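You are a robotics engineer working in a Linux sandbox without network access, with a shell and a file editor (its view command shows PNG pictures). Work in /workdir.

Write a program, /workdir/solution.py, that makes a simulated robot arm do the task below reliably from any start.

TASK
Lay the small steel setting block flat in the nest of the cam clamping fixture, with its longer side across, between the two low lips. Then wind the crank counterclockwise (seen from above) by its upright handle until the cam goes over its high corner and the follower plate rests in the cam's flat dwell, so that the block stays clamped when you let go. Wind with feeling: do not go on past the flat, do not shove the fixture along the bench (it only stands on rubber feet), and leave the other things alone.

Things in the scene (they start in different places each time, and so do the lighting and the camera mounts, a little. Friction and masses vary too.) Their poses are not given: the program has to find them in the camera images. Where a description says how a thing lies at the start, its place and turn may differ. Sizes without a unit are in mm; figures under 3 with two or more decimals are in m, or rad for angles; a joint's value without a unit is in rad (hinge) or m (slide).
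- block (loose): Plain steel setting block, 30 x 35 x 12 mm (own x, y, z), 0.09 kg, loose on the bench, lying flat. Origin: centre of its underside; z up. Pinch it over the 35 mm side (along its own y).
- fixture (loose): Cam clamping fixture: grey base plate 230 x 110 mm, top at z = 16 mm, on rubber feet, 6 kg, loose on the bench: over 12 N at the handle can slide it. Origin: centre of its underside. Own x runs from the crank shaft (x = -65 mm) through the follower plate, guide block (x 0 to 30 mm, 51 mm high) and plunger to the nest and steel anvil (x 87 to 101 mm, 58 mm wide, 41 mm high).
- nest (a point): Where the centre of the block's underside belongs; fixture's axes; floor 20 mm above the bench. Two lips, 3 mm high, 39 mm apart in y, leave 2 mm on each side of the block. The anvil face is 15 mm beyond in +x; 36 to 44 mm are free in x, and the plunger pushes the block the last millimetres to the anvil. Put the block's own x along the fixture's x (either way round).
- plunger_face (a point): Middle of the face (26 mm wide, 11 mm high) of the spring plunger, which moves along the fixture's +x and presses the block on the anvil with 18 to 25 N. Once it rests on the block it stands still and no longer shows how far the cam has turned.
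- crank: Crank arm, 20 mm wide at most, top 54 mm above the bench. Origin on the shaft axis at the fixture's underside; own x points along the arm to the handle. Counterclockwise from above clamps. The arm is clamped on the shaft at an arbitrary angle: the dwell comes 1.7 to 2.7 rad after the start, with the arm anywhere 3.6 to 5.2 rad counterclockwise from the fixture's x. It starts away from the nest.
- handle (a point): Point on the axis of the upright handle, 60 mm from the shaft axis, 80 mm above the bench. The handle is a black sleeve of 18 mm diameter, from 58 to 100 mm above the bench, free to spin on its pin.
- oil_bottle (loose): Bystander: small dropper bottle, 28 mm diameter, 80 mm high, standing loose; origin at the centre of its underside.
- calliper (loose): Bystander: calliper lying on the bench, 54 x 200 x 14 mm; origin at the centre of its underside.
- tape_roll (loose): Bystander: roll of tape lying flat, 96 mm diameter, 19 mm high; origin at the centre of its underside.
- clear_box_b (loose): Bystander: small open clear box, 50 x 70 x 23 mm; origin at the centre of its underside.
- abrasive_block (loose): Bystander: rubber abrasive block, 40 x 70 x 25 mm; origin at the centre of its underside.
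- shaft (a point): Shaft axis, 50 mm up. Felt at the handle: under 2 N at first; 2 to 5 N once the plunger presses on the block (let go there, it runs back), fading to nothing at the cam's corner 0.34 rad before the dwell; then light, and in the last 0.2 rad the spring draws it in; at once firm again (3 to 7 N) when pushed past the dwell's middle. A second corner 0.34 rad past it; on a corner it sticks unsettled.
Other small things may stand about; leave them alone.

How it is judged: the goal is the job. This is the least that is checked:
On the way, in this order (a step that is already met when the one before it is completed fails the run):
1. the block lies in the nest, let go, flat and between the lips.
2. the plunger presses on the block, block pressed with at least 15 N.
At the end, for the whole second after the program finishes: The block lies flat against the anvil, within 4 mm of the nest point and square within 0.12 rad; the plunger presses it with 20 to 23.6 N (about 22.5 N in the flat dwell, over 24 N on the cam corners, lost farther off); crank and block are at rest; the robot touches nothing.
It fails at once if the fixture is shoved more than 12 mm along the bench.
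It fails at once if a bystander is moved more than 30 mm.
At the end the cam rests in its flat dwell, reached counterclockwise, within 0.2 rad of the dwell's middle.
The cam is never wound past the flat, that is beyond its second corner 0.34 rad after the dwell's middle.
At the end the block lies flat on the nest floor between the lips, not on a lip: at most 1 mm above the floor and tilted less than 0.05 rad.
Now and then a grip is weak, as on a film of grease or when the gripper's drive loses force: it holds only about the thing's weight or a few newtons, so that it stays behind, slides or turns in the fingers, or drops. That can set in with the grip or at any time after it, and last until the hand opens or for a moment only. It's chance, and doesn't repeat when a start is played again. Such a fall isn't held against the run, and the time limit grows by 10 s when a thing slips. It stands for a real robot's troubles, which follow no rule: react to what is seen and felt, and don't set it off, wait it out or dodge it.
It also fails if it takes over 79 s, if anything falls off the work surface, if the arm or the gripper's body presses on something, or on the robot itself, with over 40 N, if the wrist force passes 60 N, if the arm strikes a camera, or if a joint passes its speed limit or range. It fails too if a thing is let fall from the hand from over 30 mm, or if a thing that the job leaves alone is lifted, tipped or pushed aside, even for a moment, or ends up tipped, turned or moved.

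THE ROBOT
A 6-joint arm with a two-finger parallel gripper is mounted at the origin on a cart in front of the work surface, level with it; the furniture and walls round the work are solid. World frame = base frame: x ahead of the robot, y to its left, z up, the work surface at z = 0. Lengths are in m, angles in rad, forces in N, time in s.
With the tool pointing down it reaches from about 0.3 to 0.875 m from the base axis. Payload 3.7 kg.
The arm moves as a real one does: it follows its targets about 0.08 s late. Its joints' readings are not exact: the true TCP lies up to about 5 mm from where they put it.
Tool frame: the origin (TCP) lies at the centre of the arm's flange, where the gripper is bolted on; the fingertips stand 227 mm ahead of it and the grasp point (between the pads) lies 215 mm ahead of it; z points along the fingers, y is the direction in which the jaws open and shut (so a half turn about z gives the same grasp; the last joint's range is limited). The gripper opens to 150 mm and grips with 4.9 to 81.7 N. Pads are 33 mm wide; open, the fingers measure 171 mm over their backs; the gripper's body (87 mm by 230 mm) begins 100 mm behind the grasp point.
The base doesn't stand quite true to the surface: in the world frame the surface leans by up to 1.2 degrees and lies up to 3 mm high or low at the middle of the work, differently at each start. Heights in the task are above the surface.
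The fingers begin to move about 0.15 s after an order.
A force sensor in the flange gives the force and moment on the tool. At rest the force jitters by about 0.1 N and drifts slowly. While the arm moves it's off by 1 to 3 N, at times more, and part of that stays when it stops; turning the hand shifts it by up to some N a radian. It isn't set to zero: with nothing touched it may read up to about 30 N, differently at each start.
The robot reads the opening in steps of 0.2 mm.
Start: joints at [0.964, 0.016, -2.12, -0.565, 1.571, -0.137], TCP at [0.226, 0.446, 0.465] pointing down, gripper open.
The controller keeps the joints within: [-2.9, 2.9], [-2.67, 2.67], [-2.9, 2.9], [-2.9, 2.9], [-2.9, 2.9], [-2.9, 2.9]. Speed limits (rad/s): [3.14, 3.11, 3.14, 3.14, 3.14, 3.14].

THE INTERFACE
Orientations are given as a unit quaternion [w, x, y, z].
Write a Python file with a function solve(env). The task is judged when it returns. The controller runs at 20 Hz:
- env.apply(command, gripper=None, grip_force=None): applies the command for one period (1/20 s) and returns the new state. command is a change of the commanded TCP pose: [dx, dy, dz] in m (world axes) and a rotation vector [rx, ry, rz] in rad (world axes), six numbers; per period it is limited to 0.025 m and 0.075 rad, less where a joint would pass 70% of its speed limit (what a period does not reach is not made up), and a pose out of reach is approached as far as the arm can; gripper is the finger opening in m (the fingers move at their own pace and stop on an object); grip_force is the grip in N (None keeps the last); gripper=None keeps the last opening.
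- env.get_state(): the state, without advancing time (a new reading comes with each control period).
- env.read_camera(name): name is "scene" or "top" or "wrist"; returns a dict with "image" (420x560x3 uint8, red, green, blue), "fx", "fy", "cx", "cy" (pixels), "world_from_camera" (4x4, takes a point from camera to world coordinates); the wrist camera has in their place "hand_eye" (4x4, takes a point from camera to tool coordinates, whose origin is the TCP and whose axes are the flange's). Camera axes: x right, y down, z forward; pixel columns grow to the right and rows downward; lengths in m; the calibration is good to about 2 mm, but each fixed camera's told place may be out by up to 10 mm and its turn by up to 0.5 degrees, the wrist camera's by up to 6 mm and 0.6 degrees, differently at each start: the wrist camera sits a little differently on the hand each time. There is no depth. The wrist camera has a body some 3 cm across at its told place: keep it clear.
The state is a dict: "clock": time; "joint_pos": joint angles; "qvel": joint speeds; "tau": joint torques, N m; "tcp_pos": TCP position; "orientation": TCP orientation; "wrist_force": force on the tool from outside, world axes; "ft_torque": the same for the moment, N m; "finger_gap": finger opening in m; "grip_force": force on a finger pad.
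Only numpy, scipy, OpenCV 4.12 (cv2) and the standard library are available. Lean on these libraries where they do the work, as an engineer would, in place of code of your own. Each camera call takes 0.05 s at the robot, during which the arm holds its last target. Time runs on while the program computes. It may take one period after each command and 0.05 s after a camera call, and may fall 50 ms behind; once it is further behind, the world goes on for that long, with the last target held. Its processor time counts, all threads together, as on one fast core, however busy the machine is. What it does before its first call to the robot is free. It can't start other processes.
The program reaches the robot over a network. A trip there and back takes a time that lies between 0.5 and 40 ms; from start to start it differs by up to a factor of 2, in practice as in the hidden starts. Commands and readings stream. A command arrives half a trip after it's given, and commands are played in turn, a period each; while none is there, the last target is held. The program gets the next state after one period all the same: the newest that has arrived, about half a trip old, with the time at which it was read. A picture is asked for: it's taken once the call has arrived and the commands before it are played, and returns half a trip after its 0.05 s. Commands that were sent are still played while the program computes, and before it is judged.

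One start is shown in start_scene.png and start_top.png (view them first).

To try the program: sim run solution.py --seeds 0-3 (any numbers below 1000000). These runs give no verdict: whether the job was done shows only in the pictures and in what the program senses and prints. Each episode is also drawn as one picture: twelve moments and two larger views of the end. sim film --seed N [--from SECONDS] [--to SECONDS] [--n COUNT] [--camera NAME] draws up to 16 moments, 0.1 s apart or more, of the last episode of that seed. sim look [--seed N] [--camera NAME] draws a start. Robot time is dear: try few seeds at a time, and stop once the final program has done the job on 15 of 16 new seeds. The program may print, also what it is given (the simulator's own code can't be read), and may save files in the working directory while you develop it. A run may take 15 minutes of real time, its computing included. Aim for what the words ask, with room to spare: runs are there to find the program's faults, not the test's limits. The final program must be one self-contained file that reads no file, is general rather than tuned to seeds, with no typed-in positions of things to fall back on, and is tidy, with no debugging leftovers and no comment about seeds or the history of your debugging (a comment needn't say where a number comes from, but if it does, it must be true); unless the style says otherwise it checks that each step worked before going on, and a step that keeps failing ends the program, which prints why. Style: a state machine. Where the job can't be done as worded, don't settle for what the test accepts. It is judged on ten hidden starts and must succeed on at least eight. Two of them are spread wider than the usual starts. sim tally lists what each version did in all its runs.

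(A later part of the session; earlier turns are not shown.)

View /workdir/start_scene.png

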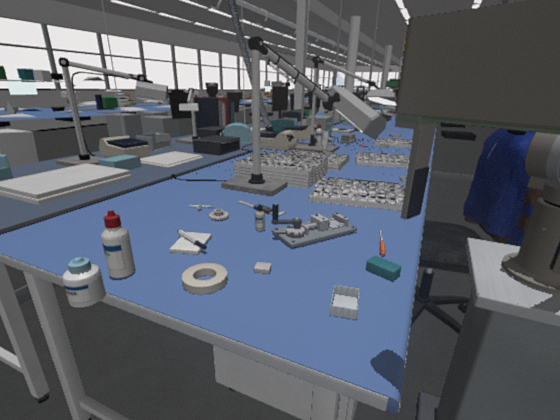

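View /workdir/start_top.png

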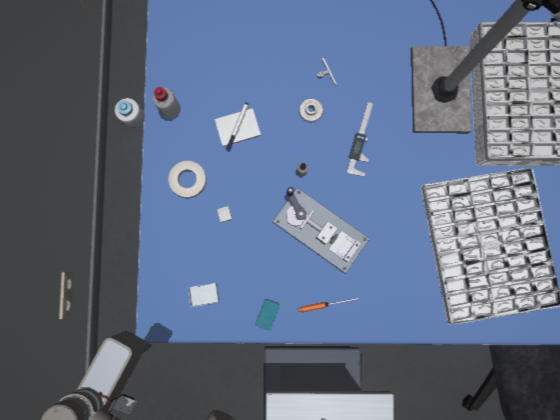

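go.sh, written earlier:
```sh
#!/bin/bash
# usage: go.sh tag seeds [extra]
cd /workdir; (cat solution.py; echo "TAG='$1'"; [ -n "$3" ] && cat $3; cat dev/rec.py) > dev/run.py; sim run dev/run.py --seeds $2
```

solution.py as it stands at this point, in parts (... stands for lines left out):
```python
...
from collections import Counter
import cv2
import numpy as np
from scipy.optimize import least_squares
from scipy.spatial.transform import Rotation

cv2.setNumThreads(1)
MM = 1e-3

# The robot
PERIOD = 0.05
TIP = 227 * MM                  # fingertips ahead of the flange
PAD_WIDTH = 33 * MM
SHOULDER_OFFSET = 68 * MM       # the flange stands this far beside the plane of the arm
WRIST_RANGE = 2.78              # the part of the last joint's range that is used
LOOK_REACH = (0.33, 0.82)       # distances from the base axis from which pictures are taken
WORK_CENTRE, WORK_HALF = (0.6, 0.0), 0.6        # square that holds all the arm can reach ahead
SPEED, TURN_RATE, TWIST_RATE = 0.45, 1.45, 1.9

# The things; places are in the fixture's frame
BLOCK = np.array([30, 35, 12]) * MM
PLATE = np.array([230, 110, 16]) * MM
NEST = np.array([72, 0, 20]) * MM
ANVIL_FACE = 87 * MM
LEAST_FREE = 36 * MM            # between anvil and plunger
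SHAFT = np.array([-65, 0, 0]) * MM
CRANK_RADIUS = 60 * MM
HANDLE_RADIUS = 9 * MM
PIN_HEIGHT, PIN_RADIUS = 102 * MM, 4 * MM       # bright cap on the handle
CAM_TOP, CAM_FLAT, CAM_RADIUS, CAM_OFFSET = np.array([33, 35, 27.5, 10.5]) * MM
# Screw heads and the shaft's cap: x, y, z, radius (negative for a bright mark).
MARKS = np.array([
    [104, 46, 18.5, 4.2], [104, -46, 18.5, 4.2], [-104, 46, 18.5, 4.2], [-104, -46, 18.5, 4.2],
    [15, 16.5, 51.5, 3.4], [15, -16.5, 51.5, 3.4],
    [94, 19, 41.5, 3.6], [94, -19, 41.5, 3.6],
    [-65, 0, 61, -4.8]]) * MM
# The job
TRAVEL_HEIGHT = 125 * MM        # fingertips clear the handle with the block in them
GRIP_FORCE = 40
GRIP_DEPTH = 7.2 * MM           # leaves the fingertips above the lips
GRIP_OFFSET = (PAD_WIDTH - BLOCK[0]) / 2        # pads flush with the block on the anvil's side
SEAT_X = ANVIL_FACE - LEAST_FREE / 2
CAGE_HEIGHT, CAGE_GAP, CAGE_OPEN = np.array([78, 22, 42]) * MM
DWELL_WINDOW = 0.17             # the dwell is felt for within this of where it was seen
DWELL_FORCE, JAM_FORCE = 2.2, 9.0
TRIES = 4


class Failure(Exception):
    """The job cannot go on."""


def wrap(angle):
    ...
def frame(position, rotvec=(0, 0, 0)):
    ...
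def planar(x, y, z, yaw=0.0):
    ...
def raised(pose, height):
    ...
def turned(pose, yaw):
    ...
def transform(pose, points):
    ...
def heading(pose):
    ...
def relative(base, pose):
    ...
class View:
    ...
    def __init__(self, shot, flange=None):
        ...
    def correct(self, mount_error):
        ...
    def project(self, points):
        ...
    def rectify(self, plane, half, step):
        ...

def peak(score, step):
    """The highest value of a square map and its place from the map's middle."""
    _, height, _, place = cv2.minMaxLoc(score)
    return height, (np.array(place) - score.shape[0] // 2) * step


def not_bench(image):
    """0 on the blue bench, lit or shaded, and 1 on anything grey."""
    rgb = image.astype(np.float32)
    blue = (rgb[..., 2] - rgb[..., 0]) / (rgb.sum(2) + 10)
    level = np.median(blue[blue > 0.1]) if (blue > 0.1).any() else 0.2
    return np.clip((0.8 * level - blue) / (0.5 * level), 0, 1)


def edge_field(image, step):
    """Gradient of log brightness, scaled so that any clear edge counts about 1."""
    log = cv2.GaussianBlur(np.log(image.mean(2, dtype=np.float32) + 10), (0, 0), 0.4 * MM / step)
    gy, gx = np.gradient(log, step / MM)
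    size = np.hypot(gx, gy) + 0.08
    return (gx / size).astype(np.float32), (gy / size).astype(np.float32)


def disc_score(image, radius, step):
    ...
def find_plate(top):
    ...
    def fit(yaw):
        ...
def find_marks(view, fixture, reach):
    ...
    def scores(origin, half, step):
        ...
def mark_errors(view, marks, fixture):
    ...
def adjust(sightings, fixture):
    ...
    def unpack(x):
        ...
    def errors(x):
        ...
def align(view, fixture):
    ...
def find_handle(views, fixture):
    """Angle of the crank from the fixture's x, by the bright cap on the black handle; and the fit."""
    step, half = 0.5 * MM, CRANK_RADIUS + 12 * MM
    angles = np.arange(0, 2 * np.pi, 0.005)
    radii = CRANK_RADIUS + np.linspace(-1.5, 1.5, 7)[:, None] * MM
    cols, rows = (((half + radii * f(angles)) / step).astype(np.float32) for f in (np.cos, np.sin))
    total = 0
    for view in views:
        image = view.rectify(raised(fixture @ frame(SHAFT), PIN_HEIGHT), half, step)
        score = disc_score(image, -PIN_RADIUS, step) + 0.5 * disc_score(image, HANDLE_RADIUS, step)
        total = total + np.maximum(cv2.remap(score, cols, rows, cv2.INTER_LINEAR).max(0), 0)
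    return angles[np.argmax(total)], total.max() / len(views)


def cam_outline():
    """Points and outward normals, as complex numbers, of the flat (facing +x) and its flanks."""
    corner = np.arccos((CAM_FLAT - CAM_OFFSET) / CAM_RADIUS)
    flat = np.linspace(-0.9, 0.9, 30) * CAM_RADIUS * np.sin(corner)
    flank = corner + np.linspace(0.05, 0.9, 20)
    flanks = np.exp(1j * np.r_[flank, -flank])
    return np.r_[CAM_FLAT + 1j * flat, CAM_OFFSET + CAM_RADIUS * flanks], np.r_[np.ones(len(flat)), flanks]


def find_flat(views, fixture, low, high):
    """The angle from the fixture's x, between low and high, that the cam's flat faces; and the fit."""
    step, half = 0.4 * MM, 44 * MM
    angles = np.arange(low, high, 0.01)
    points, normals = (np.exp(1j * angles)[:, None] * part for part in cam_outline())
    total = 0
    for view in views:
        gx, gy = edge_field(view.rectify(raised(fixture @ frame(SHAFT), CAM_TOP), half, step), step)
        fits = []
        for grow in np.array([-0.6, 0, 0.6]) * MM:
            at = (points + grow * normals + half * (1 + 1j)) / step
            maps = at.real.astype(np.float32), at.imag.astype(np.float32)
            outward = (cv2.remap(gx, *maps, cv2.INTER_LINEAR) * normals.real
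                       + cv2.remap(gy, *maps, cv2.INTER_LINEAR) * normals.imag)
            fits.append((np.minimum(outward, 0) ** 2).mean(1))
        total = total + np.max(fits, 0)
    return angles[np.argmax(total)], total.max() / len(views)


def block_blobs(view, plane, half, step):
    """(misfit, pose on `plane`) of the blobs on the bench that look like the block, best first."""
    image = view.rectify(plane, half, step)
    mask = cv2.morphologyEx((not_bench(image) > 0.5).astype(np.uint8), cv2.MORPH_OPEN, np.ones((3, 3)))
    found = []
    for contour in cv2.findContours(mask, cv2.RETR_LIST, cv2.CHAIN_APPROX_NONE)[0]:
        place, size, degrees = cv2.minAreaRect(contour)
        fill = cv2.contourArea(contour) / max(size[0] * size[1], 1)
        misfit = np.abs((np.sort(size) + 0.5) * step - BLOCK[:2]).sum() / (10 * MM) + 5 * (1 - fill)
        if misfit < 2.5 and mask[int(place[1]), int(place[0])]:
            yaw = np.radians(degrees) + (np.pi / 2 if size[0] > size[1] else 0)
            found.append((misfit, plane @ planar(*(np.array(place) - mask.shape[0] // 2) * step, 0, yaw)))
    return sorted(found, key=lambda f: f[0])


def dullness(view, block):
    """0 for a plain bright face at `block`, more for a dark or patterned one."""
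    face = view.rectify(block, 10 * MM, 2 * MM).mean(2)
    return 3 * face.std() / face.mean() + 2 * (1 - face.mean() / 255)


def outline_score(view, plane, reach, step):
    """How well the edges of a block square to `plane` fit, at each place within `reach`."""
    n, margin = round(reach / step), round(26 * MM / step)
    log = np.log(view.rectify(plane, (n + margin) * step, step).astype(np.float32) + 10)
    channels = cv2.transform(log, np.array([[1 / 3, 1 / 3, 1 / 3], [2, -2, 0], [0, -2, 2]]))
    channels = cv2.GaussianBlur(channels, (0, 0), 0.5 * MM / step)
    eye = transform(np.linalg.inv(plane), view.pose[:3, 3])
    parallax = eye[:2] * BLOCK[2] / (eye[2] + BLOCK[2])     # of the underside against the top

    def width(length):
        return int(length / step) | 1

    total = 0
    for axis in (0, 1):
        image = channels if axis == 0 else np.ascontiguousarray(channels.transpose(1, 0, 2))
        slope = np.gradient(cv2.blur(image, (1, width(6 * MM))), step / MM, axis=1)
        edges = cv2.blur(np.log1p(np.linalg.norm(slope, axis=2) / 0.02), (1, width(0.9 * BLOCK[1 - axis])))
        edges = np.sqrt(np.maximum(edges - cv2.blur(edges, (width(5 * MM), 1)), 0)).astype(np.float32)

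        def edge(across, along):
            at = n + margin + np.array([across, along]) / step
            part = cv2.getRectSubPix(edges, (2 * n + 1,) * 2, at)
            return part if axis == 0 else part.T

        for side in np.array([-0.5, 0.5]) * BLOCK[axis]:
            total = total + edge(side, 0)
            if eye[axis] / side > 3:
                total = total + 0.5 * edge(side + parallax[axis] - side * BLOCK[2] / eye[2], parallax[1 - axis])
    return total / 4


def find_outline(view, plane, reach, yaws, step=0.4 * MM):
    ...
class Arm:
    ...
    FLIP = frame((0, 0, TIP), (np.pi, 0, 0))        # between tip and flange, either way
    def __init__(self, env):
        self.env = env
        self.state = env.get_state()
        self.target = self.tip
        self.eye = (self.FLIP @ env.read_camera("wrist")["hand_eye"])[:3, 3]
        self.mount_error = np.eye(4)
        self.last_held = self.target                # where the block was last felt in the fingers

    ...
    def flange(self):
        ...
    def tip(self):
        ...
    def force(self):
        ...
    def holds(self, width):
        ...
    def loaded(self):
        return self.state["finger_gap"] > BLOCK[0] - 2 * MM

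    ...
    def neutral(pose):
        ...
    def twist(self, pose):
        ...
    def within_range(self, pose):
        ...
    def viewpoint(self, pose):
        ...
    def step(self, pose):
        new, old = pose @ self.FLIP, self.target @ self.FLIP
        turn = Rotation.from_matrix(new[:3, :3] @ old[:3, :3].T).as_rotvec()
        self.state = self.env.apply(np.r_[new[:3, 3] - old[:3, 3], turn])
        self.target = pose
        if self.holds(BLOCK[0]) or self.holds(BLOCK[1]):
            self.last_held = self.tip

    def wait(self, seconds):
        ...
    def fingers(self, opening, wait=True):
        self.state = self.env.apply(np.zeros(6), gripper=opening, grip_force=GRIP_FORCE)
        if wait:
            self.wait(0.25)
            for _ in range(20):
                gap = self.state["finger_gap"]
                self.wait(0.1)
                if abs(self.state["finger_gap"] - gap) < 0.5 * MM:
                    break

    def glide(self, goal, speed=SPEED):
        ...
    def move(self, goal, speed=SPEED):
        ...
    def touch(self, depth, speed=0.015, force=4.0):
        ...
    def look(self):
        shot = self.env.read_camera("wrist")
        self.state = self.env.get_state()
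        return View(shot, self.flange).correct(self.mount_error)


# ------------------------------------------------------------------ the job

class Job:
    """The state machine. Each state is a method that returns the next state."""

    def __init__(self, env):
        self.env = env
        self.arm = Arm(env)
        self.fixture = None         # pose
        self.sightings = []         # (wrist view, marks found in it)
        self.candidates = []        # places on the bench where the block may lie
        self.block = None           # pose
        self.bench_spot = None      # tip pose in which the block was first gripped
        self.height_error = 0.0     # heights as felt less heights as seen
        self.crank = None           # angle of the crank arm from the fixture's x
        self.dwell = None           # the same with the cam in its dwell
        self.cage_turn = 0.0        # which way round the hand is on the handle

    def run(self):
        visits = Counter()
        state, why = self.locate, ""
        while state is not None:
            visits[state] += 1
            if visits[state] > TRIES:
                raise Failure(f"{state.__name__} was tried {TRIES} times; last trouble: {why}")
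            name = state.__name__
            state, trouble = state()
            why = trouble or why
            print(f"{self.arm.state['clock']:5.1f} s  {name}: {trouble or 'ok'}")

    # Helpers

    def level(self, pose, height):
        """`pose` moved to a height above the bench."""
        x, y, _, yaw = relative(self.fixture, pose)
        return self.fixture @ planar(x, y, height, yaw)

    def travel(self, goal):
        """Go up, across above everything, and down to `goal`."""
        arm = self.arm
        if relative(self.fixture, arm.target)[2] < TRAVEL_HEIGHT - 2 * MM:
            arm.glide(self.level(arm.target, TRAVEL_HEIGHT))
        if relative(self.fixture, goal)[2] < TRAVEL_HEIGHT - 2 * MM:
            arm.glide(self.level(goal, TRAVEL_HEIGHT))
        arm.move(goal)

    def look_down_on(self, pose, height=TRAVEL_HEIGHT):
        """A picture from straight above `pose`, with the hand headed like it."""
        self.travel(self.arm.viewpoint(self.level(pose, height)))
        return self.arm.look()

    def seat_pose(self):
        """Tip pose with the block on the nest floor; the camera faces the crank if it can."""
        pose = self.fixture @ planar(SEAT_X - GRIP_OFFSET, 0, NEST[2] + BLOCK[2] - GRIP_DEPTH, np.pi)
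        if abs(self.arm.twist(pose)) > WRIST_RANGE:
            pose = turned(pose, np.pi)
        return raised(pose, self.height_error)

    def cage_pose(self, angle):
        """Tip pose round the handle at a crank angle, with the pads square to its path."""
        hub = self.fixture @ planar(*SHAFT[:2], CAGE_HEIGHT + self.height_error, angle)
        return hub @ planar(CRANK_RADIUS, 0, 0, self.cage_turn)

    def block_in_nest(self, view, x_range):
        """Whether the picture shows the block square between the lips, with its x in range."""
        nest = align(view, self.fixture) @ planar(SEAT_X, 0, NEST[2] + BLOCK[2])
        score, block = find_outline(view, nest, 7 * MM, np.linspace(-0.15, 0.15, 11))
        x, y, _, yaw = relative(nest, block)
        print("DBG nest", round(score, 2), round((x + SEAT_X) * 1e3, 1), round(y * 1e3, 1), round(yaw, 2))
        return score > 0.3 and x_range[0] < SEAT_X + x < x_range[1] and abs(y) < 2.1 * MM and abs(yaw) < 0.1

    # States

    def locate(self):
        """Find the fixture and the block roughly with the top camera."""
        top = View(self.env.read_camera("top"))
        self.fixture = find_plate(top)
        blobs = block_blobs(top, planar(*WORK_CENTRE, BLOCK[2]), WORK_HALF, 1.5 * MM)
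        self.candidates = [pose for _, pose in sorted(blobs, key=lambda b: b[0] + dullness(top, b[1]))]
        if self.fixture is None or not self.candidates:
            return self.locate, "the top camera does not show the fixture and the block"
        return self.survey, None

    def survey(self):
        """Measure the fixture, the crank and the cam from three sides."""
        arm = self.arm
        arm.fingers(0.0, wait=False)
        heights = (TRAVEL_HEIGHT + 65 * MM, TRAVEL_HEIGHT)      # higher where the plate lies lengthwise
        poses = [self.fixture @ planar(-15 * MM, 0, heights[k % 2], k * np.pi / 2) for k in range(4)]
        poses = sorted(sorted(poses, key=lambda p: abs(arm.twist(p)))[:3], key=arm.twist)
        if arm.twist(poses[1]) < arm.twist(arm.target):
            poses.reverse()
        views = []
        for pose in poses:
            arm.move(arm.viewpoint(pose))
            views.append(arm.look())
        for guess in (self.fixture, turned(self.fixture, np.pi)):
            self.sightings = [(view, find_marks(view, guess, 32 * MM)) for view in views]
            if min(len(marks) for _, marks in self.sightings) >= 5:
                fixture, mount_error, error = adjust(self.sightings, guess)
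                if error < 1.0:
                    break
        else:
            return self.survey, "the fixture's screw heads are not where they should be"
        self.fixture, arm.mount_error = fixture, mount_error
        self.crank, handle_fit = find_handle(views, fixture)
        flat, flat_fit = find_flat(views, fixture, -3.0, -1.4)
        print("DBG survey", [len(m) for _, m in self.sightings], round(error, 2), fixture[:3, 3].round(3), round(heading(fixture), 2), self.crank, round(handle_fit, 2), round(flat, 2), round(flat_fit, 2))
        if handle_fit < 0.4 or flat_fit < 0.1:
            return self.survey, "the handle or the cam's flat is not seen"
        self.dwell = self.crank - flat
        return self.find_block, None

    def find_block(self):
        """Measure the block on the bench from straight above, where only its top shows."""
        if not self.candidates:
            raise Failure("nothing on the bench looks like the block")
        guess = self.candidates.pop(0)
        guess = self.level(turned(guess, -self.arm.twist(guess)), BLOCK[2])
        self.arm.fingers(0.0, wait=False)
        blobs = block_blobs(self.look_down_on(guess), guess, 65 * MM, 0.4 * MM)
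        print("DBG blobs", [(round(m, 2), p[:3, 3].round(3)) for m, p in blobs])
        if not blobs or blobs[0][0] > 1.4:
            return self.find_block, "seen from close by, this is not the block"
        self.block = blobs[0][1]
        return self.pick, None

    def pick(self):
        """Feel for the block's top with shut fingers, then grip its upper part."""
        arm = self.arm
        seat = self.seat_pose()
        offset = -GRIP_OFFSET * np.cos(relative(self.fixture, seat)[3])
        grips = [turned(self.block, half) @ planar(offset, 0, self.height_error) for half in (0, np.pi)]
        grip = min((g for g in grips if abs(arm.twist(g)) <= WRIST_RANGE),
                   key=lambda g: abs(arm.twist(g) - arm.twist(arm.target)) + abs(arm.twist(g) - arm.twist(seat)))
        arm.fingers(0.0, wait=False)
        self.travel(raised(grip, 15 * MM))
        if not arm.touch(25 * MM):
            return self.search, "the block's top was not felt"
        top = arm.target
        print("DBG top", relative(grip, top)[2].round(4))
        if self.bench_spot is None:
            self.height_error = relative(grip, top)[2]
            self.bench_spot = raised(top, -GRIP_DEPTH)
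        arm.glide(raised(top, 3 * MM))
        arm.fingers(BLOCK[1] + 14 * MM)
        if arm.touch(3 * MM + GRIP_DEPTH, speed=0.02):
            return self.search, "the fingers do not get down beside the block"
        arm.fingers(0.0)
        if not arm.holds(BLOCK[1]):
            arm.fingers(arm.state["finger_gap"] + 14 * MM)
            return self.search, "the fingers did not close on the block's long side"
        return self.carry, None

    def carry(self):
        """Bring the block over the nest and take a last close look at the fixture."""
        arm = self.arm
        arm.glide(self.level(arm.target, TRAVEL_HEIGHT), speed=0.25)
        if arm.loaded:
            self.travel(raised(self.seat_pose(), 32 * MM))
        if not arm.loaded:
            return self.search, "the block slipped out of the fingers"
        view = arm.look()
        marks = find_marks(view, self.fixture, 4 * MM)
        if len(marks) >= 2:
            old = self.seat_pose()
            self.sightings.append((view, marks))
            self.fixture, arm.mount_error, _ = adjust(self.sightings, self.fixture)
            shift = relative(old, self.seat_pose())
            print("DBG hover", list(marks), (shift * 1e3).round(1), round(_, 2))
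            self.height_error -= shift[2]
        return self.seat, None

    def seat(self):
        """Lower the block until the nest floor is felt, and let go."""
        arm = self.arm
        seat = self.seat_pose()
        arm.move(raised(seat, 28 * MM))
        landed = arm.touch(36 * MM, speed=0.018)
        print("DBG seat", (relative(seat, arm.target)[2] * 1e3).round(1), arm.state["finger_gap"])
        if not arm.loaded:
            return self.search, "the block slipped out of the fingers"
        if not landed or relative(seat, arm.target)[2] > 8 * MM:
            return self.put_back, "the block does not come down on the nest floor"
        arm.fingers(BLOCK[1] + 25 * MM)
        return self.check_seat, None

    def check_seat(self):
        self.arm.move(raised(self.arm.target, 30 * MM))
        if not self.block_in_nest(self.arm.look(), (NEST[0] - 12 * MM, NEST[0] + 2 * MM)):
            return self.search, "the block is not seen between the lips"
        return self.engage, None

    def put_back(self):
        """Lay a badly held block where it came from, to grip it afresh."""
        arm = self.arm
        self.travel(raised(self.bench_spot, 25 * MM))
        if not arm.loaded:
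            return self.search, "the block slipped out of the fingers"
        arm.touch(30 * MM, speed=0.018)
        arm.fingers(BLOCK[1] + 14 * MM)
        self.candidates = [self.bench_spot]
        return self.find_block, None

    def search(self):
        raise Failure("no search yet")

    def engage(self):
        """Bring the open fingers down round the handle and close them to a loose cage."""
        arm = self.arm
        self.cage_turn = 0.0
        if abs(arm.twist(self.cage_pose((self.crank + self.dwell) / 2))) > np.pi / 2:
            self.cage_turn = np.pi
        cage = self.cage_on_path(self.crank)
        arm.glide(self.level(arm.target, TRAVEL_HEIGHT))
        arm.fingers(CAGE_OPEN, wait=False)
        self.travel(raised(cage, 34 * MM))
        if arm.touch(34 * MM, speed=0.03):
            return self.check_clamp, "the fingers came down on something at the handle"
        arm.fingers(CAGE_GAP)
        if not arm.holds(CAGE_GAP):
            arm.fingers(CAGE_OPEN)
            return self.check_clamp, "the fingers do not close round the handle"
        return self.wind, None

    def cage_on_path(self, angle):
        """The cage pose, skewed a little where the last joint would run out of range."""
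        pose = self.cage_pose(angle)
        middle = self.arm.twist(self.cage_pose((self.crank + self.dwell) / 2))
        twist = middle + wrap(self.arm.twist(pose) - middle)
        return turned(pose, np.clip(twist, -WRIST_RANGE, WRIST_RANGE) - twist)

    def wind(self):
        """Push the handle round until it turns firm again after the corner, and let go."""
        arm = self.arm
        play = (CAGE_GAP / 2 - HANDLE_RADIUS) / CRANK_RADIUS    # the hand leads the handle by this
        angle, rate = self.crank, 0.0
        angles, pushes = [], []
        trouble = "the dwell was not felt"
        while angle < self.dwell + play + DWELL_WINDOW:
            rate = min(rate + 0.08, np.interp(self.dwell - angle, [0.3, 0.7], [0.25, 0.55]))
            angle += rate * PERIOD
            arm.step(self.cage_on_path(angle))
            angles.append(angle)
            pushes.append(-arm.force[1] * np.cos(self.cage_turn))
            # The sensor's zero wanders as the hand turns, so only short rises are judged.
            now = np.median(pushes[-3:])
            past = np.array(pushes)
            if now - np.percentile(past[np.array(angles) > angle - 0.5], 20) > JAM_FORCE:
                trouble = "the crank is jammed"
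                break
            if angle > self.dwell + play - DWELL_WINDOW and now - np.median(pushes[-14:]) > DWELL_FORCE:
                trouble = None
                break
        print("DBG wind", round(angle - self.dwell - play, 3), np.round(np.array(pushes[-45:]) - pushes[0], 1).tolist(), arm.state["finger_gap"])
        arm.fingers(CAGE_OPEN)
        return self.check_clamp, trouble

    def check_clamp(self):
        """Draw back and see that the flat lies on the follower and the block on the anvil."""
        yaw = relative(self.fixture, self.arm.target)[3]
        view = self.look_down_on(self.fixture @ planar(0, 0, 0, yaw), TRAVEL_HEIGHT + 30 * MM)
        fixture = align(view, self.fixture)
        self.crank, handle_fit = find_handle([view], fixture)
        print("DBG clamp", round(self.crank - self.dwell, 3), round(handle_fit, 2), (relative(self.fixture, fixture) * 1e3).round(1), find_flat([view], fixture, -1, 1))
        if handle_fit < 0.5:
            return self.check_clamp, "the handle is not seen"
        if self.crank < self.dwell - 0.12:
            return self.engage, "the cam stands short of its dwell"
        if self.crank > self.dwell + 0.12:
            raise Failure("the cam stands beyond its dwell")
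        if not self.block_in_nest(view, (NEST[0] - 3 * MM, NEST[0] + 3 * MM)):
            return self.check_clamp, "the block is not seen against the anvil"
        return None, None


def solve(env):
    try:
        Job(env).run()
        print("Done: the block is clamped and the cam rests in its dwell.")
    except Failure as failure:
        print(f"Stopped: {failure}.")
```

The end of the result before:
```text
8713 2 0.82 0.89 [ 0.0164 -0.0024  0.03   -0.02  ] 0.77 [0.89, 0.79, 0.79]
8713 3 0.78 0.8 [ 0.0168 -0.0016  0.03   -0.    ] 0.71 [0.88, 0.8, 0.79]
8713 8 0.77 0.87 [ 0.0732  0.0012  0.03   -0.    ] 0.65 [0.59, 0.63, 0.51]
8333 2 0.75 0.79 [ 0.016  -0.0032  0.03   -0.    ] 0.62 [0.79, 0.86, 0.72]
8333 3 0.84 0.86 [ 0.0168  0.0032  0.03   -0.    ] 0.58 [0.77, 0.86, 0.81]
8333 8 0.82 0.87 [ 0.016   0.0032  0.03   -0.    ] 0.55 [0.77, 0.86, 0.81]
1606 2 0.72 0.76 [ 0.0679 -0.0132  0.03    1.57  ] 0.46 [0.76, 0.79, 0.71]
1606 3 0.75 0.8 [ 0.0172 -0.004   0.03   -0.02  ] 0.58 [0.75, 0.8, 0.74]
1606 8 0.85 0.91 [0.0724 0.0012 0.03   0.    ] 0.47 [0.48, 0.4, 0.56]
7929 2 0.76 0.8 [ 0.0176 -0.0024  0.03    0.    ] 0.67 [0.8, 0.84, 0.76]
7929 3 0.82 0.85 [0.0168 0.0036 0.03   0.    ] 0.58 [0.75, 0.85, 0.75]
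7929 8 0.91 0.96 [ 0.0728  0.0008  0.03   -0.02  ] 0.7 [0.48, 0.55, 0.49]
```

```bash
cd /workdir; python3 - <<'E'
import re
s=open('solution.py').read()
def rep(a,b):
    global s
    assert s.count(a)==1,(s.count(a),a)
    s=s.replace(a,b)
def between(a,b,new):
    global s
    i=s.index(a); j=s.index(b,i); s=s[:i]+new+s[j:]

between('def not_bench','def edge_field','''def not_bench(image):
    """0 on the blue bench, whether lit, shaded or overexposed, and 1 on anything grey."""
    rgb = image.astype(np.float32)
    red, blue, total = rgb[..., 0], rgb[..., 2], rgb.sum(2) + 10
    tint = (blue - red) / total
    plain = (tint > 0.1) & (blue < 250)
    level = np.median(tint[plain]) if plain.any() else 0.2
    expected = np.minimum(level * total, np.maximum(255 - red, 35))     # blue clips at 255
    return np.clip((0.8 - (blue - red) / expected) / 0.5, 0, 1)


''')
between('    total = 0\n    for view in views:\n        image = view.rectify(raised(fixture @ frame(SHAFT), PIN','def cam_outline','''    fits = []
    for view in views:
        image = view.rectify(raised(fixture @ frame(SHAFT), PIN_HEIGHT), half, step)
        score = disc_score(image, -PIN_RADIUS, step) + 0.5 * disc_score(image, HANDLE_RADIUS, step)
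        fits.append(np.maximum(cv2.remap(score, cols, rows, cv2.INTER_LINEAR).max(0), 0))
    best = np.argmax(np.sum(np.power(fits, 3), 0))          # the fingers may hide it in some views
    return angles[best], max(fit[best] for fit in fits)


''')
between('def block_blobs','def outline_score','''def block_blobs(view, plane, half, step):
    """(misfit, pose on `plane`) of the blobs on the bench that look like the block, best first."""
    image = view.rectify(plane, half, step)
    grey = not_bench(image) > 0.5
    found = []
    for mask in (grey, grey & (image[..., 0] > 140)):       # the second parts it from dark neighbours
        mask = cv2.morphologyEx(mask.astype(np.uint8), cv2.MORPH_OPEN, np.ones((3, 3)))
        for contour in cv2.findContours(mask, cv2.RETR_LIST, cv2.CHAIN_APPROX_NONE)[0]:
            place, size, degrees = cv2.minAreaRect(contour)
            fill = cv2.contourArea(contour) / max(size[0] * size[1], 1)
            misfit = np.abs((np.sort(size) + 0.5) * step - BLOCK[:2]).sum() / (10 * MM) + 5 * (1 - fill)
            if misfit < 2.5 and mask[int(place[1]), int(place[0])]:
                yaw = np.radians(degrees) + (np.pi / 2 if size[0] > size[1] else 0)
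                pose = plane @ planar(*(np.array(place) - mask.shape[0] // 2) * step, 0, yaw)
                if all(np.linalg.norm(pose[:3, 3] - other[:3, 3]) > 20 * MM for _, other in found):
                    found.append((misfit, pose))
    return sorted(found, key=lambda f: f[0])


def block_candidates(top):
    """Where the top camera shows something like the block, the plainest and brightest first."""
    def cost(blob):
        face = top.rectify(blob[1], 10 * MM, 2 * MM).mean(2)
        return blob[0] + 3 * face.std() / face.mean() + 2 * (1 - face.mean() / 255)

    blobs = block_blobs(top, planar(*WORK_CENTRE, BLOCK[2]), WORK_HALF, 1.5 * MM)
    return [pose for _, pose in sorted(blobs, key=cost)]


def find_newcomer(before, now, plane, half):
    """Where on `plane` a block-sized grey thing has turned up between two pictures, or None."""
    step = 2 * MM
    old, new = (view.rectify(plane, half, step) for view in (before, now))
    change = np.clip(cv2.absdiff(old, new).max(2) / 15 - 0.5, 0, 1) * not_bench(new)
    share, place = peak(cv2.GaussianBlur(change, (0, 0), 10 * MM / step), step)
    return plane @ planar(*place, 0) if share > 0.1 else None


''')
rep('''        self.last_held = self.target                # where the block was last felt in the fingers
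''','''        self.drop_spot = self.target                # over where the block would land if lost now
''')
rep('''        self.state = self.env.apply(np.r_[new[:3, 3] - old[:3, 3], turn])
        self.target = pose
        if self.holds(BLOCK[0]) or self.holds(BLOCK[1]):
            self.last_held = self.tip
''','''        shift = new[:3, 3] - old[:3, 3]
        self.state = self.env.apply(np.r_[shift, turn])
        self.target = pose
        if self.loaded:
            self.drop_spot = frame(shift / PERIOD * FALL_TIME) @ self.tip
''')
rep('''        return self.state["finger_gap"] > BLOCK[0] - 2 * MM
''','''        """Whether something as wide as the block keeps the fingers from shutting."""
        return self.opening == 0 and self.state["finger_gap"] > BLOCK[0] - 2 * MM
''')
rep('''        self.mount_error = np.eye(4)
''','''        self.mount_error = np.eye(4)
        self.opening = self.state["finger_gap"]     # as ordered
''')
rep('''        self.state = self.env.apply(np.zeros(6), gripper=opening''','''        self.opening = opening
        self.state = self.env.apply(np.zeros(6), gripper=opening''')
rep('''DWELL_WINDOW = 0.17             # the dwell is felt for within this of where it was seen
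DWELL_FORCE, JAM_FORCE = 2.2, 9.0
''','''FALL_TIME = 0.15                # from travel height
DWELL_MARGIN = 0.14             # the crank is never pushed further than this past the dwell as seen
JAM_FORCE = 9.0
''')
rep('''PAD_WIDTH = 33 * MM
''','''PAD_WIDTH = 33 * MM
''')
rep('''LEAST_FREE = 36''','''FIXTURE_TOP = 62 * MM           # of everything but the handle
LEAST_FREE = 36''')

between('class Job:','def solve','''class Job:
    """The state machine. A state is a method that returns the next state and any trouble met.

    locate > survey > find_block > pick > carry > seat > check_seat > engage > wind > check_clamp
    A lost or misplaced block leads through search, and scan if need be, back to find_block;
    a badly held one through put_back.
    """

    def __init__(self, env):
        self.env = env
        self.arm = Arm(env)
        self.home = self.arm.target
        self.visits = Counter()
        self.first_top = None       # the top camera's view of the start
        self.rough_fixture = None   # the fixture's pose in that view
        self.fixture = None
        self.sightings = []         # (wrist view, marks found in it)
        self.candidates = []        # places where the block may lie
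        self.block = None
        self.crosswise = False      # grip over the short side, as the long one cannot be got at
        self.bench_spot = None      # tip pose in which the block was first gripped
        self.height_error = 0.0     # heights as felt less heights as seen
        self.seat_shift = np.zeros(2)   # of the hand, to make up for how the block sits in it
        self.crank = None           # angle of the crank arm from the fixture's x
        self.dwell = None           # the same with the cam in its dwell
        self.cage_turn = 0.0        # which way round the hand is on the handle

    def run(self):
        state, last_trouble = self.locate, None
        while state is not None:
            name = state.__name__
            self.visits[name] += 1
            if self.visits[name] > TRIES:
                raise Failure(f"{name} was tried {TRIES} times; last, {last_trouble}")
            state, trouble = state()
            last_trouble = trouble or last_trouble
            print(f"{self.arm.state['clock']:5.1f} s  {name}: {trouble or 'ok'}")

    # Helpers

    def level(self, pose, height):
        """`pose` made level with the bench, at a height above it."""
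        x, y, _, yaw = relative(self.fixture, pose)
        return self.fixture @ planar(x, y, height, yaw)

    def beside_plate(self, pose):
        """How far `pose` is outside the fixture's base plate."""
        return np.max(np.abs(relative(self.fixture, pose)[:2]) - PLATE[:2] / 2)

    def rise(self, speed=SPEED):
        if relative(self.fixture, self.arm.target)[2] < TRAVEL_HEIGHT - 2 * MM:
            self.arm.glide(self.level(self.arm.target, TRAVEL_HEIGHT), speed)

    def travel(self, goal):
        """Go up, across above everything, and down to `goal`."""
        self.rise()
        if relative(self.fixture, goal)[2] < TRAVEL_HEIGHT - 2 * MM:
            self.arm.glide(self.level(goal, TRAVEL_HEIGHT))
        self.arm.move(goal)

    def look_down_on(self, pose, height=TRAVEL_HEIGHT):
        """A picture from straight above `pose`, with the hand headed like it and shut."""
        self.rise()
        self.arm.fingers(0.0, wait=False)
        self.arm.move(self.arm.viewpoint(self.level(pose, height)))
        return self.arm.look()

    def seat_pose(self, shift=(0, 0)):
        """Tip pose with the block on the nest floor; the camera faces the crank if it can."""
        height = NEST[2] + BLOCK[2] - GRIP_DEPTH + self.height_error
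        pose = self.fixture @ planar(SEAT_X - GRIP_OFFSET + shift[0], shift[1], height, np.pi)
        return pose if abs(self.arm.twist(pose)) <= WRIST_RANGE else turned(pose, np.pi)

    def grip_pose(self):
        """Tip pose on the block's top, from which the pads will clear the anvil in the nest."""
        arm, seat = self.arm, self.seat_pose()
        x, y, z, _ = relative(self.fixture, self.block)
        if abs(x - SEAT_X) < 12 * MM and abs(y) < 12 * MM:
            return raised(self.seat_pose((min(x - SEAT_X, 0), y)), z - NEST[2] - BLOCK[2] + GRIP_DEPTH)
        offset = -GRIP_OFFSET * np.cos(relative(self.fixture, seat)[3])
        grips = [turned(self.block, half + self.crosswise * np.pi / 2) @ planar(offset, 0, self.height_error)
                 for half in (0, np.pi)]
        return min((grip for grip in grips if abs(arm.twist(grip)) <= WRIST_RANGE),
                   key=lambda grip: sum(abs(arm.twist(grip) - arm.twist(p)) for p in (arm.target, seat)))

    def cage_pose(self, angle):
        """Tip pose round the handle, the pads square to its path as far as the last joint allows."""
        def square(at):
            hub = self.fixture @ planar(*SHAFT[:2], CAGE_HEIGHT + self.height_error, at)
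            return hub @ planar(CRANK_RADIUS, 0, 0, self.cage_turn)

        midway = self.arm.twist(square((self.crank + self.dwell) / 2))
        twist = midway + wrap(self.arm.twist(square(angle)) - midway)
        return turned(square(angle), np.clip(twist, -WRIST_RANGE, WRIST_RANGE) - twist)

    def block_in_nest(self, view, fixture, x, room):
        """Whether the picture shows the block square in the nest, within `room` of (x, 0)."""
        wanted = fixture @ planar(x, 0, NEST[2] + BLOCK[2])
        fit, block = find_outline(view, wanted, 7 * MM, np.linspace(-0.15, 0.15, 11))
        error = np.abs(relative(wanted, block))
        print("DBG nest", round(fit, 2), (relative(wanted, block) * 1e3).round(1))
        return fit > 0.65 and (error[:2] < room).all() and error[3] < 0.1

    # States

    def locate(self):
        """Find the fixture and the block roughly with the top camera."""
        self.first_top = View(self.env.read_camera("top"))
        self.fixture = self.rough_fixture = find_plate(self.first_top)
        if self.fixture is None:
            return self.locate, "the top camera does not show the fixture"
        self.candidates = block_candidates(self.first_top)[:3]
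        return self.survey, None

    def survey(self):
        """Measure the fixture, the crank and the cam from three sides."""
        arm = self.arm
        low = TRAVEL_HEIGHT + 15 * MM * (self.visits["survey"] - 1)
        heights = (low + 65 * MM, low)      # higher where the plate lies up and down the picture
        poses = [self.fixture @ planar(-10 * MM, 0, heights[k % 2], k * np.pi / 2) for k in range(4)]
        poses = sorted(sorted(poses, key=lambda pose: abs(arm.twist(pose)))[:3], key=arm.twist)
        if arm.twist(poses[1]) < arm.twist(arm.target):
            poses.reverse()
        views = [self.look_down_on(pose, pose[2, 3]) for pose in poses]
        for guess in (self.fixture, turned(self.fixture, np.pi)):
            self.sightings = [(view, find_marks(view, guess, 32 * MM)) for view in views]
            if min(len(marks) for _, marks in self.sightings) >= 5:
                fixture, mount_error, error = adjust(self.sightings, guess)
                if error < 1.0:
                    break
        else:
            return self.survey, "the fixture's screw heads are not where they should be"
        self.crank, handle_fit = find_handle(views, fixture)
        flat, flat_fit = find_flat(views, fixture, -3.0, -1.4)
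        print("DBG survey", [len(m) for _, m in self.sightings], round(error, 2), fixture[:3, 3].round(3), round(heading(fixture), 2), self.crank, round(handle_fit, 2), round(flat, 2), round(flat_fit, 2))
        if handle_fit < 0.6 or flat_fit < 0.1:
            return self.survey, "the handle or the cam's flat is not seen"
        self.rough_fixture, self.fixture, arm.mount_error = guess, fixture, mount_error
        self.dwell = self.crank - flat
        self.candidates = [self.from_top(pose) for pose in self.candidates]
        return (self.find_block if self.candidates else self.scan), None

    def from_top(self, pose):
        """A place seen by the top camera, rid of the error that it makes on the fixture."""
        return frame(self.fixture[:3, 3] - self.rough_fixture[:3, 3]) @ pose

    def find_block(self):
        """Measure the block from straight above, where only its top shows."""
        while self.candidates:
            guess = self.candidates.pop(0)
            guess = self.level(turned(guess, -self.arm.twist(guess)), BLOCK[2])
            view = self.look_down_on(guess)
            blobs = block_blobs(view, guess, 60 * MM, 0.4 * MM)
            print("DBG blobs", [(round(m, 2), p[:3, 3].round(3)) for m, p in blobs])
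            if blobs and blobs[0][0] < 1.2:
                self.block = blobs[0][1]
                return self.pick, None
            # Not by itself on the bench: go by its edges, at the heights at which it may lie.
            floors = [0, PLATE[2], 32 * MM, 48 * MM] if self.beside_plate(guess) < 20 * MM else [0]
            _, block = max((find_outline(view, raised(guess, floor), 16 * MM, np.arange(0, np.pi, 0.08), 0.8 * MM)
                            for floor in floors), key=lambda f: f[0])
            fit, block = find_outline(view, block, 2 * MM, np.linspace(-0.06, 0.06, 7))
            print("DBG outline", round(fit, 2), (relative(self.fixture, block) * 1e3).round(1))
            if fit > 0.75:
                self.block = block
                return self.pick, None
        return self.scan, "the block is not where it was thought to be"

    def pick(self):
        """Feel for the block's top with shut fingers, then grip its upper part."""
        arm, grip = self.arm, self.grip_pose()
        crowded = self.beside_plate(self.block) < 25 * MM
        start = raised(grip, (25 if crowded else 15) * MM)
        self.travel(start)
        if not arm.touch((50 if crowded else 30) * MM):
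            return self.scan, "the block's top was not felt"
        top = arm.target
        print("DBG top", relative(grip, top)[2].round(4))
        if self.bench_spot is None:
            self.height_error = relative(grip, top)[2]
            self.bench_spot = raised(top, -GRIP_DEPTH)
        clear = max(FIXTURE_TOP - relative(self.fixture, top)[2] if crowded else 0, 3 * MM)
        arm.glide(raised(top, clear))
        arm.fingers(BLOCK[1] + (20 if crowded else 14) * MM)
        if arm.touch(clear + GRIP_DEPTH, speed=0.02) and relative(top, arm.target)[2] > -GRIP_DEPTH / 2:
            self.crosswise = not self.crosswise
            self.candidates = [self.block]
            return self.find_block, "the fingers do not get down beside the block"
        self.crosswise = False
        arm.fingers(0.0)
        if arm.holds(BLOCK[1]):
            return self.carry, None
        if arm.loaded:
            return self.put_back, "the block is not held over its long side"
        return self.search, "the fingers closed on nothing"

    def carry(self):
        """Bring the block over the nest and see in one picture how it lies to the fixture."""
        arm = self.arm
        self.rise(speed=0.25)
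        if arm.loaded:
            self.travel(raised(self.seat_pose(), 32 * MM))
        if not arm.loaded:
            return self.search, "the block slipped out of the fingers"
        view = arm.look()
        marks = find_marks(view, self.fixture, 4 * MM)
        if len(marks) >= 2:
            self.sightings.append((view, marks))
            fixture, arm.mount_error, _ = adjust(self.sightings, self.fixture)
            self.height_error -= relative(self.fixture, fixture)[2]
            self.fixture = fixture
        fit, block = find_outline(view, raised(arm.tip, GRIP_DEPTH - self.height_error), 7 * MM, [0], 0.2 * MM)
        lead = relative(align(view, self.fixture), block)[:2] - relative(self.fixture, arm.tip)[:2]
        shift = (GRIP_OFFSET, 0) - lead
        print("DBG hover", list(marks), round(fit, 2), (shift * 1e3).round(1), arm.state["grip_force"])
        if fit < 0.65 or shift[0] > 3.5 * MM or abs(shift[1]) > 4 * MM:
            return self.put_back, "the block has shifted in the fingers"
        self.seat_shift = np.minimum(shift, (1 * MM, np.inf))       # the pads keep off the anvil
        return self.seat, None

    def seat(self):
        """Lower the block until the nest floor is felt, and let go."""
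        arm, seat = self.arm, self.seat_pose(self.seat_shift)
        arm.move(raised(seat, 28 * MM))
        landed = arm.touch(36 * MM, speed=0.018)
        print("DBG seat", (relative(seat, arm.target)[2] * 1e3).round(1), arm.state["finger_gap"], arm.state["grip_force"])
        if not arm.loaded:
            return self.search, "the block slipped out of the fingers"
        if not landed or relative(seat, arm.target)[2] > 8 * MM:
            return self.put_back, "the block does not come down on the nest floor"
        arm.fingers(BLOCK[1] + 25 * MM)
        return self.check_seat, None

    def check_seat(self):
        """See that the block lies between the lips and clear of the plunger."""
        for _ in range(2):
            self.arm.move(raised(self.arm.target, 30 * MM))
            view = self.arm.look()
            if self.block_in_nest(view, align(view, self.fixture), SEAT_X, (4 * MM, 1.9 * MM)):
                return self.engage, None
        self.candidates = [self.seat_pose()]
        return self.find_block, "the block is not seen between the lips"

    def put_back(self):
        """Lay a badly held block where it came from, to grip it afresh."""
        arm = self.arm
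        self.rise(speed=0.25)
        if arm.loaded:
            self.travel(raised(self.bench_spot, 25 * MM))
        if not arm.loaded:
            return self.search, "the block slipped out of the fingers"
        arm.touch(30 * MM, speed=0.018)
        arm.fingers(arm.state["finger_gap"] + 14 * MM)
        self.candidates = [self.bench_spot]
        return self.find_block, None

    def search(self):
        """Look for a lost block on the open bench where it should have landed."""
        spot = self.arm.drop_spot
        if self.beside_plate(spot) > 0:
            spot = self.level(turned(spot, -self.arm.twist(spot)), BLOCK[2])
            blobs = block_blobs(self.look_down_on(spot), spot, 100 * MM, 0.6 * MM)
            self.candidates = [pose for misfit, pose in blobs if misfit < 1.3]
            if self.candidates:
                return self.find_block, None
        return self.scan, "the block is not on the open bench there"

    def scan(self):
        """Move out of the top camera's way and look for what has changed since the start."""
        self.travel(self.home)
        top = View(self.env.read_camera("top"))
        spot = self.arm.drop_spot
        newcomer = find_newcomer(self.first_top, top, planar(*spot[:2, 3], NEST[2] + BLOCK[2]), 200 * MM)
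        seen = ([] if newcomer is None else [newcomer]) + block_candidates(top)[:1]
        self.candidates = [self.from_top(pose) for pose in seen]
        if self.beside_plate(spot) < 0:
            self.candidates.insert(0 if newcomer is None else 1, spot)
        print("DBG scan", newcomer is None, [(relative(self.fixture, p) * 1e3).round() for p in self.candidates])
        if not self.candidates:
            raise Failure("the block is nowhere to be seen")
        return self.find_block, None

    def engage(self):
        """Bring the open fingers down round the handle and close them to a loose cage."""
        arm = self.arm
        midway = turned(self.fixture @ frame(SHAFT), (self.crank + self.dwell) / 2) @ planar(CRANK_RADIUS, 0, 0)
        self.cage_turn = np.pi * (abs(arm.twist(midway)) > np.pi / 2)
        self.rise()
        arm.fingers(CAGE_OPEN, wait=False)
        self.travel(raised(self.cage_pose(self.crank), 36 * MM))
        if arm.touch(36 * MM, speed=0.03):
            return self.check_clamp, "the fingers came down on something at the handle"
        arm.fingers(CAGE_GAP)
        if not arm.holds(CAGE_GAP):
            arm.fingers(CAGE_OPEN)
            return self.check_clamp, "the fingers do not close round the handle"
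        return self.wind, None

    def wind(self):
        """Push the handle round until it turns firm again after the corner, and let go."""
        arm = self.arm
        play = (CAGE_GAP / 2 - HANDLE_RADIUS) / CRANK_RADIUS    # the hand leads the handle by this
        angle, rate, pushes = self.crank - play, 0.0, []
        trouble = "the dwell was not felt"
        while (left := self.dwell - angle) > -DWELL_MARGIN:
            rate = min(rate + 0.08, np.interp(left, [0.3, 0.7], [0.25, 0.55]))
            angle += rate * PERIOD
            arm.step(self.cage_pose(angle + play))
            pushes.append(-arm.force[1] * np.cos(self.cage_turn))
            # The sensor's zero wanders as the hand turns, so only quick rises are judged.
            push = np.median(pushes[-3:])
            if push - np.percentile(pushes[-12:], 10) > JAM_FORCE:
                trouble = "the crank is jammed"
                break
            firm = 1.8 if left < 0.1 else 3.0       # away from the dwell as seen, ask for more
            if left < 0.45 and len(pushes) > 8 and push - np.median(pushes[-14:]) > firm:
                trouble = None
                break
        print("DBG wind", round(angle - self.dwell, 3), np.round(np.array(pushes[-25:]) - pushes[0], 1).tolist(), arm.state["finger_gap"])
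        arm.fingers(CAGE_OPEN)
        return self.check_clamp, trouble

    def check_clamp(self):
        """Draw back and see that the flat lies on the follower and the block on the anvil."""
        arm = self.arm
        sides = [self.fixture @ planar(-5 * MM, 0, 0, yaw) for yaw in (-np.pi / 2, np.pi / 2)]
        sides.sort(key=lambda pose: abs(arm.twist(pose) - arm.twist(arm.target)))
        again = self.visits["check_clamp"] > self.visits["engage"]
        view = self.look_down_on(sides[again], TRAVEL_HEIGHT + 10 * MM * self.visits["check_clamp"])
        fixture = align(view, self.fixture)
        angle, handle_fit = find_handle([view], fixture)
        if handle_fit < 0.6:
            return self.check_clamp, "the handle is not seen"
        turn = wrap(angle - self.dwell + 1) - 1
        flat, _ = find_flat([view], fixture, turn - 0.4, turn + 0.4)
        print("DBG clamp", round(turn, 3), round(flat, 3), round(_, 2), round(handle_fit, 2), (relative(self.fixture, fixture) * 1e3).round(1))
        self.crank = self.dwell + turn
        if flat < -0.1:
            return self.engage, "the cam stands short of its dwell"
        if flat > 0.1:
            return self.check_clamp, "the cam stands beyond its dwell"
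        if not self.block_in_nest(view, fixture, NEST[0], (2.5 * MM, 2.8 * MM)):
            return self.check_clamp, "the block is not seen against the anvil"
        return None, None


''')
rep('TRIES = 4','TRIES = 5')
open('solution.py','w').write(s)
E
dev/go.sh b 3-8
```

```text
seed 3: ran (36.38 s, 0.54 s of it while the program computed)
  peaks (forces smoothed over 0.04 s; joint_speed as a share of its limit): {'wrist_N': 12.15, 'joint_speed': 0.61}
  printed:
      0.0 s  locate: ok
    DBG survey [9, 9, 9] 0.2 [ 0.557 -0.034 -0.005] -1.0 1.82 0.99 -2.01 0.33
      6.0 s  survey: ok
    DBG blobs [(np.float64(0.31), array([0.459, 0.382, 0.009]))]
      8.3 s  find_block: ok
    DBG top -0.0027
     14.8 s  pick: ok
    DBG hover [4, 5, 8] 1.25 [-1.3  0.2] 39.988943338394165
     18.0 s  carry: ok
    DBG seat 2.6 0.034515 39.992408752441406
     20.7 s  seat: ok
    DBG nest 0.95 [ 0.4 -0.   0.   0. ]
     21.4 s  check_seat: ok
     27.9 s  engage: ok
    DBG wind 0.02 [-0.1, -0.2, -0.6, -1.3, -1.1, -1.3, -0.8, -1.2, -0.9, -1.1, -1.7, -1.8, -1.8, -3.3, -2.5, -2.7, -1.9, -2.1, -2.3, -2.4, -2.6, -1.6, -0.2, 0.5, 1.3] 0.021948
     33.3 s  wind: ok
    DBG clamp -0.04 0.01 0.28 0.9 [ 0.2  0.3 -0.   0.2]
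    DBG nest 1.03 [ 0.4 -0.4  0.  -0. ]
     35.0 s  check_clamp: ok
    Done: the block is clamped and the cam rests in its dwell.
    REC 8333
seed 4: ran (31.45 s, 0.47 s of it while the program computed)
  peaks (forces smoothed over 0.04 s; joint_speed as a share of its limit): {'wrist_N': 14.32, 'joint_speed': 0.51}
  printed:
      0.0 s  locate: ok
    DBG survey [9, 9, 7] 0.2 [ 0.537 -0.041 -0.004] 1.35 2.65 0.91 -1.85 0.27
      5.9 s  survey: ok
    DBG blobs [(np.float64(0.36), array([0.521, 0.314, 0.009]))]
      8.4 s  find_block: ok
    DBG top 0.0044
     13.5 s  pick: ok
    DBG hover [0, 4, 5, 8] 1.31 [ 0.8 -1.6] 39.99882638454437
     16.3 s  carry: ok
    DBG seat 0.1 0.034692 40.10181279925746
     19.2 s  seat: ok
    DBG nest 1.03 [0.4 0.  0.  0. ]
     19.9 s  check_seat: ok
     23.6 s  engage: ok
    DBG wind 0.005 [0.4, 0.4, 0.2, -0.6, -1.1, -1.5, -1.2, -1.2, -1.9, -1.9, -1.8, -1.2, -1.5, -2.8, -1.8, -1.4, -0.9, -1.2, -1.4, -1.5, -1.8, -1.0, -0.1, 0.5, 1.1] 0.021948
     28.6 s  wind: ok
    DBG clamp -0.03 -0.01 0.23 0.89 [-0.3  0.1 -0.1 -1.2]
    DBG nest 0.89 [ 0.4 -0.   0.  -0. ]
     30.1 s  check_clamp: ok
    Done: the block is clamped and the cam rests in its dwell.
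    REC 1606
seed 5: ran (35.17 s, 0.48 s of it while the program computed)
  peaks (forces smoothed over 0.04 s; joint_speed as a share of its limit): {'wrist_N': 12.9, 'joint_speed': 0.53}
  printed:
      0.0 s  locate: ok
    DBG survey [7, 9, 9] 0.2 [ 0.447  0.101 -0.007] -1.56 2.545 0.9 -2.67 0.31
      5.6 s  survey: ok
    DBG blobs [(np.float64(0.42), array([0.396, 0.408, 0.011]))]
      8.1 s  find_block: ok
    DBG top 0.0037
     13.5 s  pick: ok
    DBG hover [4, 5, 8] 1.39 [-0.9  1. ] 39.99555766582489
     16.4 s  carry: ok
    DBG seat 1.7 0.034515 40.01936674118042
     19.1 s  seat: ok
    DBG nest 1.16 [ 0. -0. -0. -0.]
     19.8 s  check_seat: ok
     25.7 s  engage: ok
    DBG wind 0.032 [-10.2, -10.1, -10.3, -11.0, -11.4, -12.0, -11.5, -12.0, -11.9, -11.9, -11.8, -12.2, -12.9, -12.5, -12.7, -13.2, -12.3, -12.4, -12.3, -12.6, -12.4, -12.2, -12.5, -10.6, -9.9] 0.021948
     32.3 s  wind: ok
    DBG clamp -0.0 -0.0 0.23 0.99 [-0.2  0.2  0.  -0.8]
    DBG nest 0.89 [0.4 0.  0.  0. ]
     33.8 s  check_clamp: ok
    Done: the block is clamped and the cam rests in its dwell.
    REC 2507
seed 6: ran (32.87 s, 0.48 s of it while the program computed)
  peaks (forces smoothed over 0.04 s; joint_speed as a share of its limit): {'wrist_N': 9.44, 'joint_speed': 0.51}
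  printed:
      0.0 s  locate: ok
    DBG survey [9, 9, 9] 0.23 [0.574 0.024 0.003] -0.27 1.78 0.95 -2.07 0.37
      5.9 s  survey: ok
    DBG blobs [(np.float64(0.34), array([0.575, 0.418, 0.018]))]
      8.6 s  find_block: ok
    DBG top -0.004
     13.6 s  pick: ok
    DBG hover [0, 1, 4, 6, 7] 1.3 [-0.3 -0.2] 39.99336898326874
     16.6 s  carry: ok
    DBG seat 2.6 0.034515 39.996092319488525
     19.3 s  seat: ok
    DBG nest 0.97 [-0.4  0.4  0.   0. ]
     20.0 s  check_seat: ok
     24.3 s  engage: ok
    DBG wind 0.017 [8.6, 8.8, 8.8, 9.1, 8.5, 7.8, 8.3, 7.4, 7.6, 7.4, 6.8, 7.2, 7.5, 7.6, 6.9, 7.4, 8.1, 8.1, 8.0, 8.1, 7.3, 8.5, 9.2, 10.5, 12.1] 0.021948
     29.8 s  wind: ok
    DBG clamp -0.04 0.01 0.29 0.93 [ 0.2 -0.1  0.5 -0.1]
    DBG nest 0.89 [  0.4   1.2   0.  -30. ]
     31.5 s  check_clamp: ok
    Done: the block is clamped and the cam rests in its dwell.
    REC 7929
seed 7: ran (31.77 s, 0.44 s of it while the program computed)
  peaks (forces smoothed over 0.04 s; joint_speed as a share of its limit): {'wrist_N': 9.46, 'joint_speed': 0.52}
  printed:
      0.0 s  locate: ok
    DBG survey [9, 9, 9] 0.22 [ 0.554  0.062 -0.003] -0.17 2.455 0.92 -1.94 0.33
      5.8 s  survey: ok
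    DBG blobs [(np.float64(0.34), array([0.48 , 0.443, 0.016]))]
      8.3 s  find_block: ok
    DBG top -0.0005
     13.5 s  pick: ok
    DBG hover [0, 1, 4, 6, 7] 1.23 [ 0.7 -0.6] 39.989721179008484
     16.6 s  carry: ok
    DBG seat 1.6 0.034692 39.99417185783386
     19.3 s  seat: ok
    DBG nest 0.81 [-2.8 -0.4  0.   0. ]
     20.0 s  check_seat: ok
     23.9 s  engage: ok
    DBG wind 0.002 [2.3, 2.5, 2.1, 1.6, 1.7, 1.0, 1.0, 0.2, 0.4, 1.0, 0.8, 0.5, 1.2, 0.5, 0.2, 1.5, 1.7, 1.5, 1.1, 1.4, 1.6, 1.9, 3.0, 3.8, 4.8] 0.021948
     29.1 s  wind: ok
    DBG clamp -0.04 0.01 0.31 0.92 [ 0.2  0.1  0.5 -0.3]
    DBG nest 0.91 [ 0.4 -0.4  0.   0. ]
     30.4 s  check_clamp: ok
    Done: the block is clamped and the cam rests in its dwell.
    REC 4976
seed 8: ran (38.91 s, 0.47 s of it while the program computed)
  peaks (forces smoothed over 0.04 s; joint_speed as a share of its limit): {'wrist_N': 11.49, 'joint_speed': 0.51}
  printed:
      0.0 s  locate: ok
    DBG survey [9, 9, 9] 0.33 [ 0.518  0.097 -0.002] 0.06 1.7750000000000001 1.05 -2.59 0.4
      5.8 s  survey: ok
    DBG blobs [(np.float64(0.48), array([0.526, 0.289, 0.01 ]))]
      8.0 s  find_block: ok
    DBG top 0.0
     12.6 s  pick: ok
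     13.5 s  carry: the block slipped out of the fingers
     14.3 s  search: ok
    DBG blobs [(np.float64(0.49), array([0.526, 0.291, 0.01 ]))]
     14.7 s  find_block: ok
    DBG top -0.0
     19.3 s  pick: ok
    DBG hover [0, 1, 4, 6, 7] 1.26 [-0.3 -0.8] 39.99447405338287
     21.8 s  carry: ok
    DBG seat 1.4 0.034515 39.997501373291016
     24.7 s  seat: ok
    DBG nest 0.98 [-0.4 -0.4  0.   0. ]
     25.3 s  check_seat: ok
     29.6 s  engage: ok
    DBG wind 0.069 [-0.8, -1.4, -1.8, -1.8, -1.9, -2.0, -2.0, -2.7, -2.5, -2.6, -2.9, -2.5, -2.4, -3.3, -2.9, -2.3, -2.6, -2.4, -2.7, -3.4, -3.2, -1.6, -0.8, 0.5, 0.6] 0.022125
     36.3 s  wind: ok
    DBG clamp 0.005 0.035 0.37 0.91 [ 0.2 -0.1  0.4 -0.2]
    DBG nest 0.9 [ 0.4 -0.   0.  -0. ]
     37.5 s  check_clamp: ok
    Done: the block is clamped and the cam rests in its dwell.
    REC 2339
seed 3 drawn, picture: /workdir/pics/film_16_3.png
seed 4 drawn, picture: /workdir/pics/film_16_4.png
seed 5 drawn, picture: /workdir/pics/film_16_5.png
seed 6 drawn, picture: /workdir/pics/film_16_6.png
seed 7 drawn, picture: /workdir/pics/film_16_7.png
seed 8 drawn, picture: /workdir/pics/film_16_8.png
6 run
```

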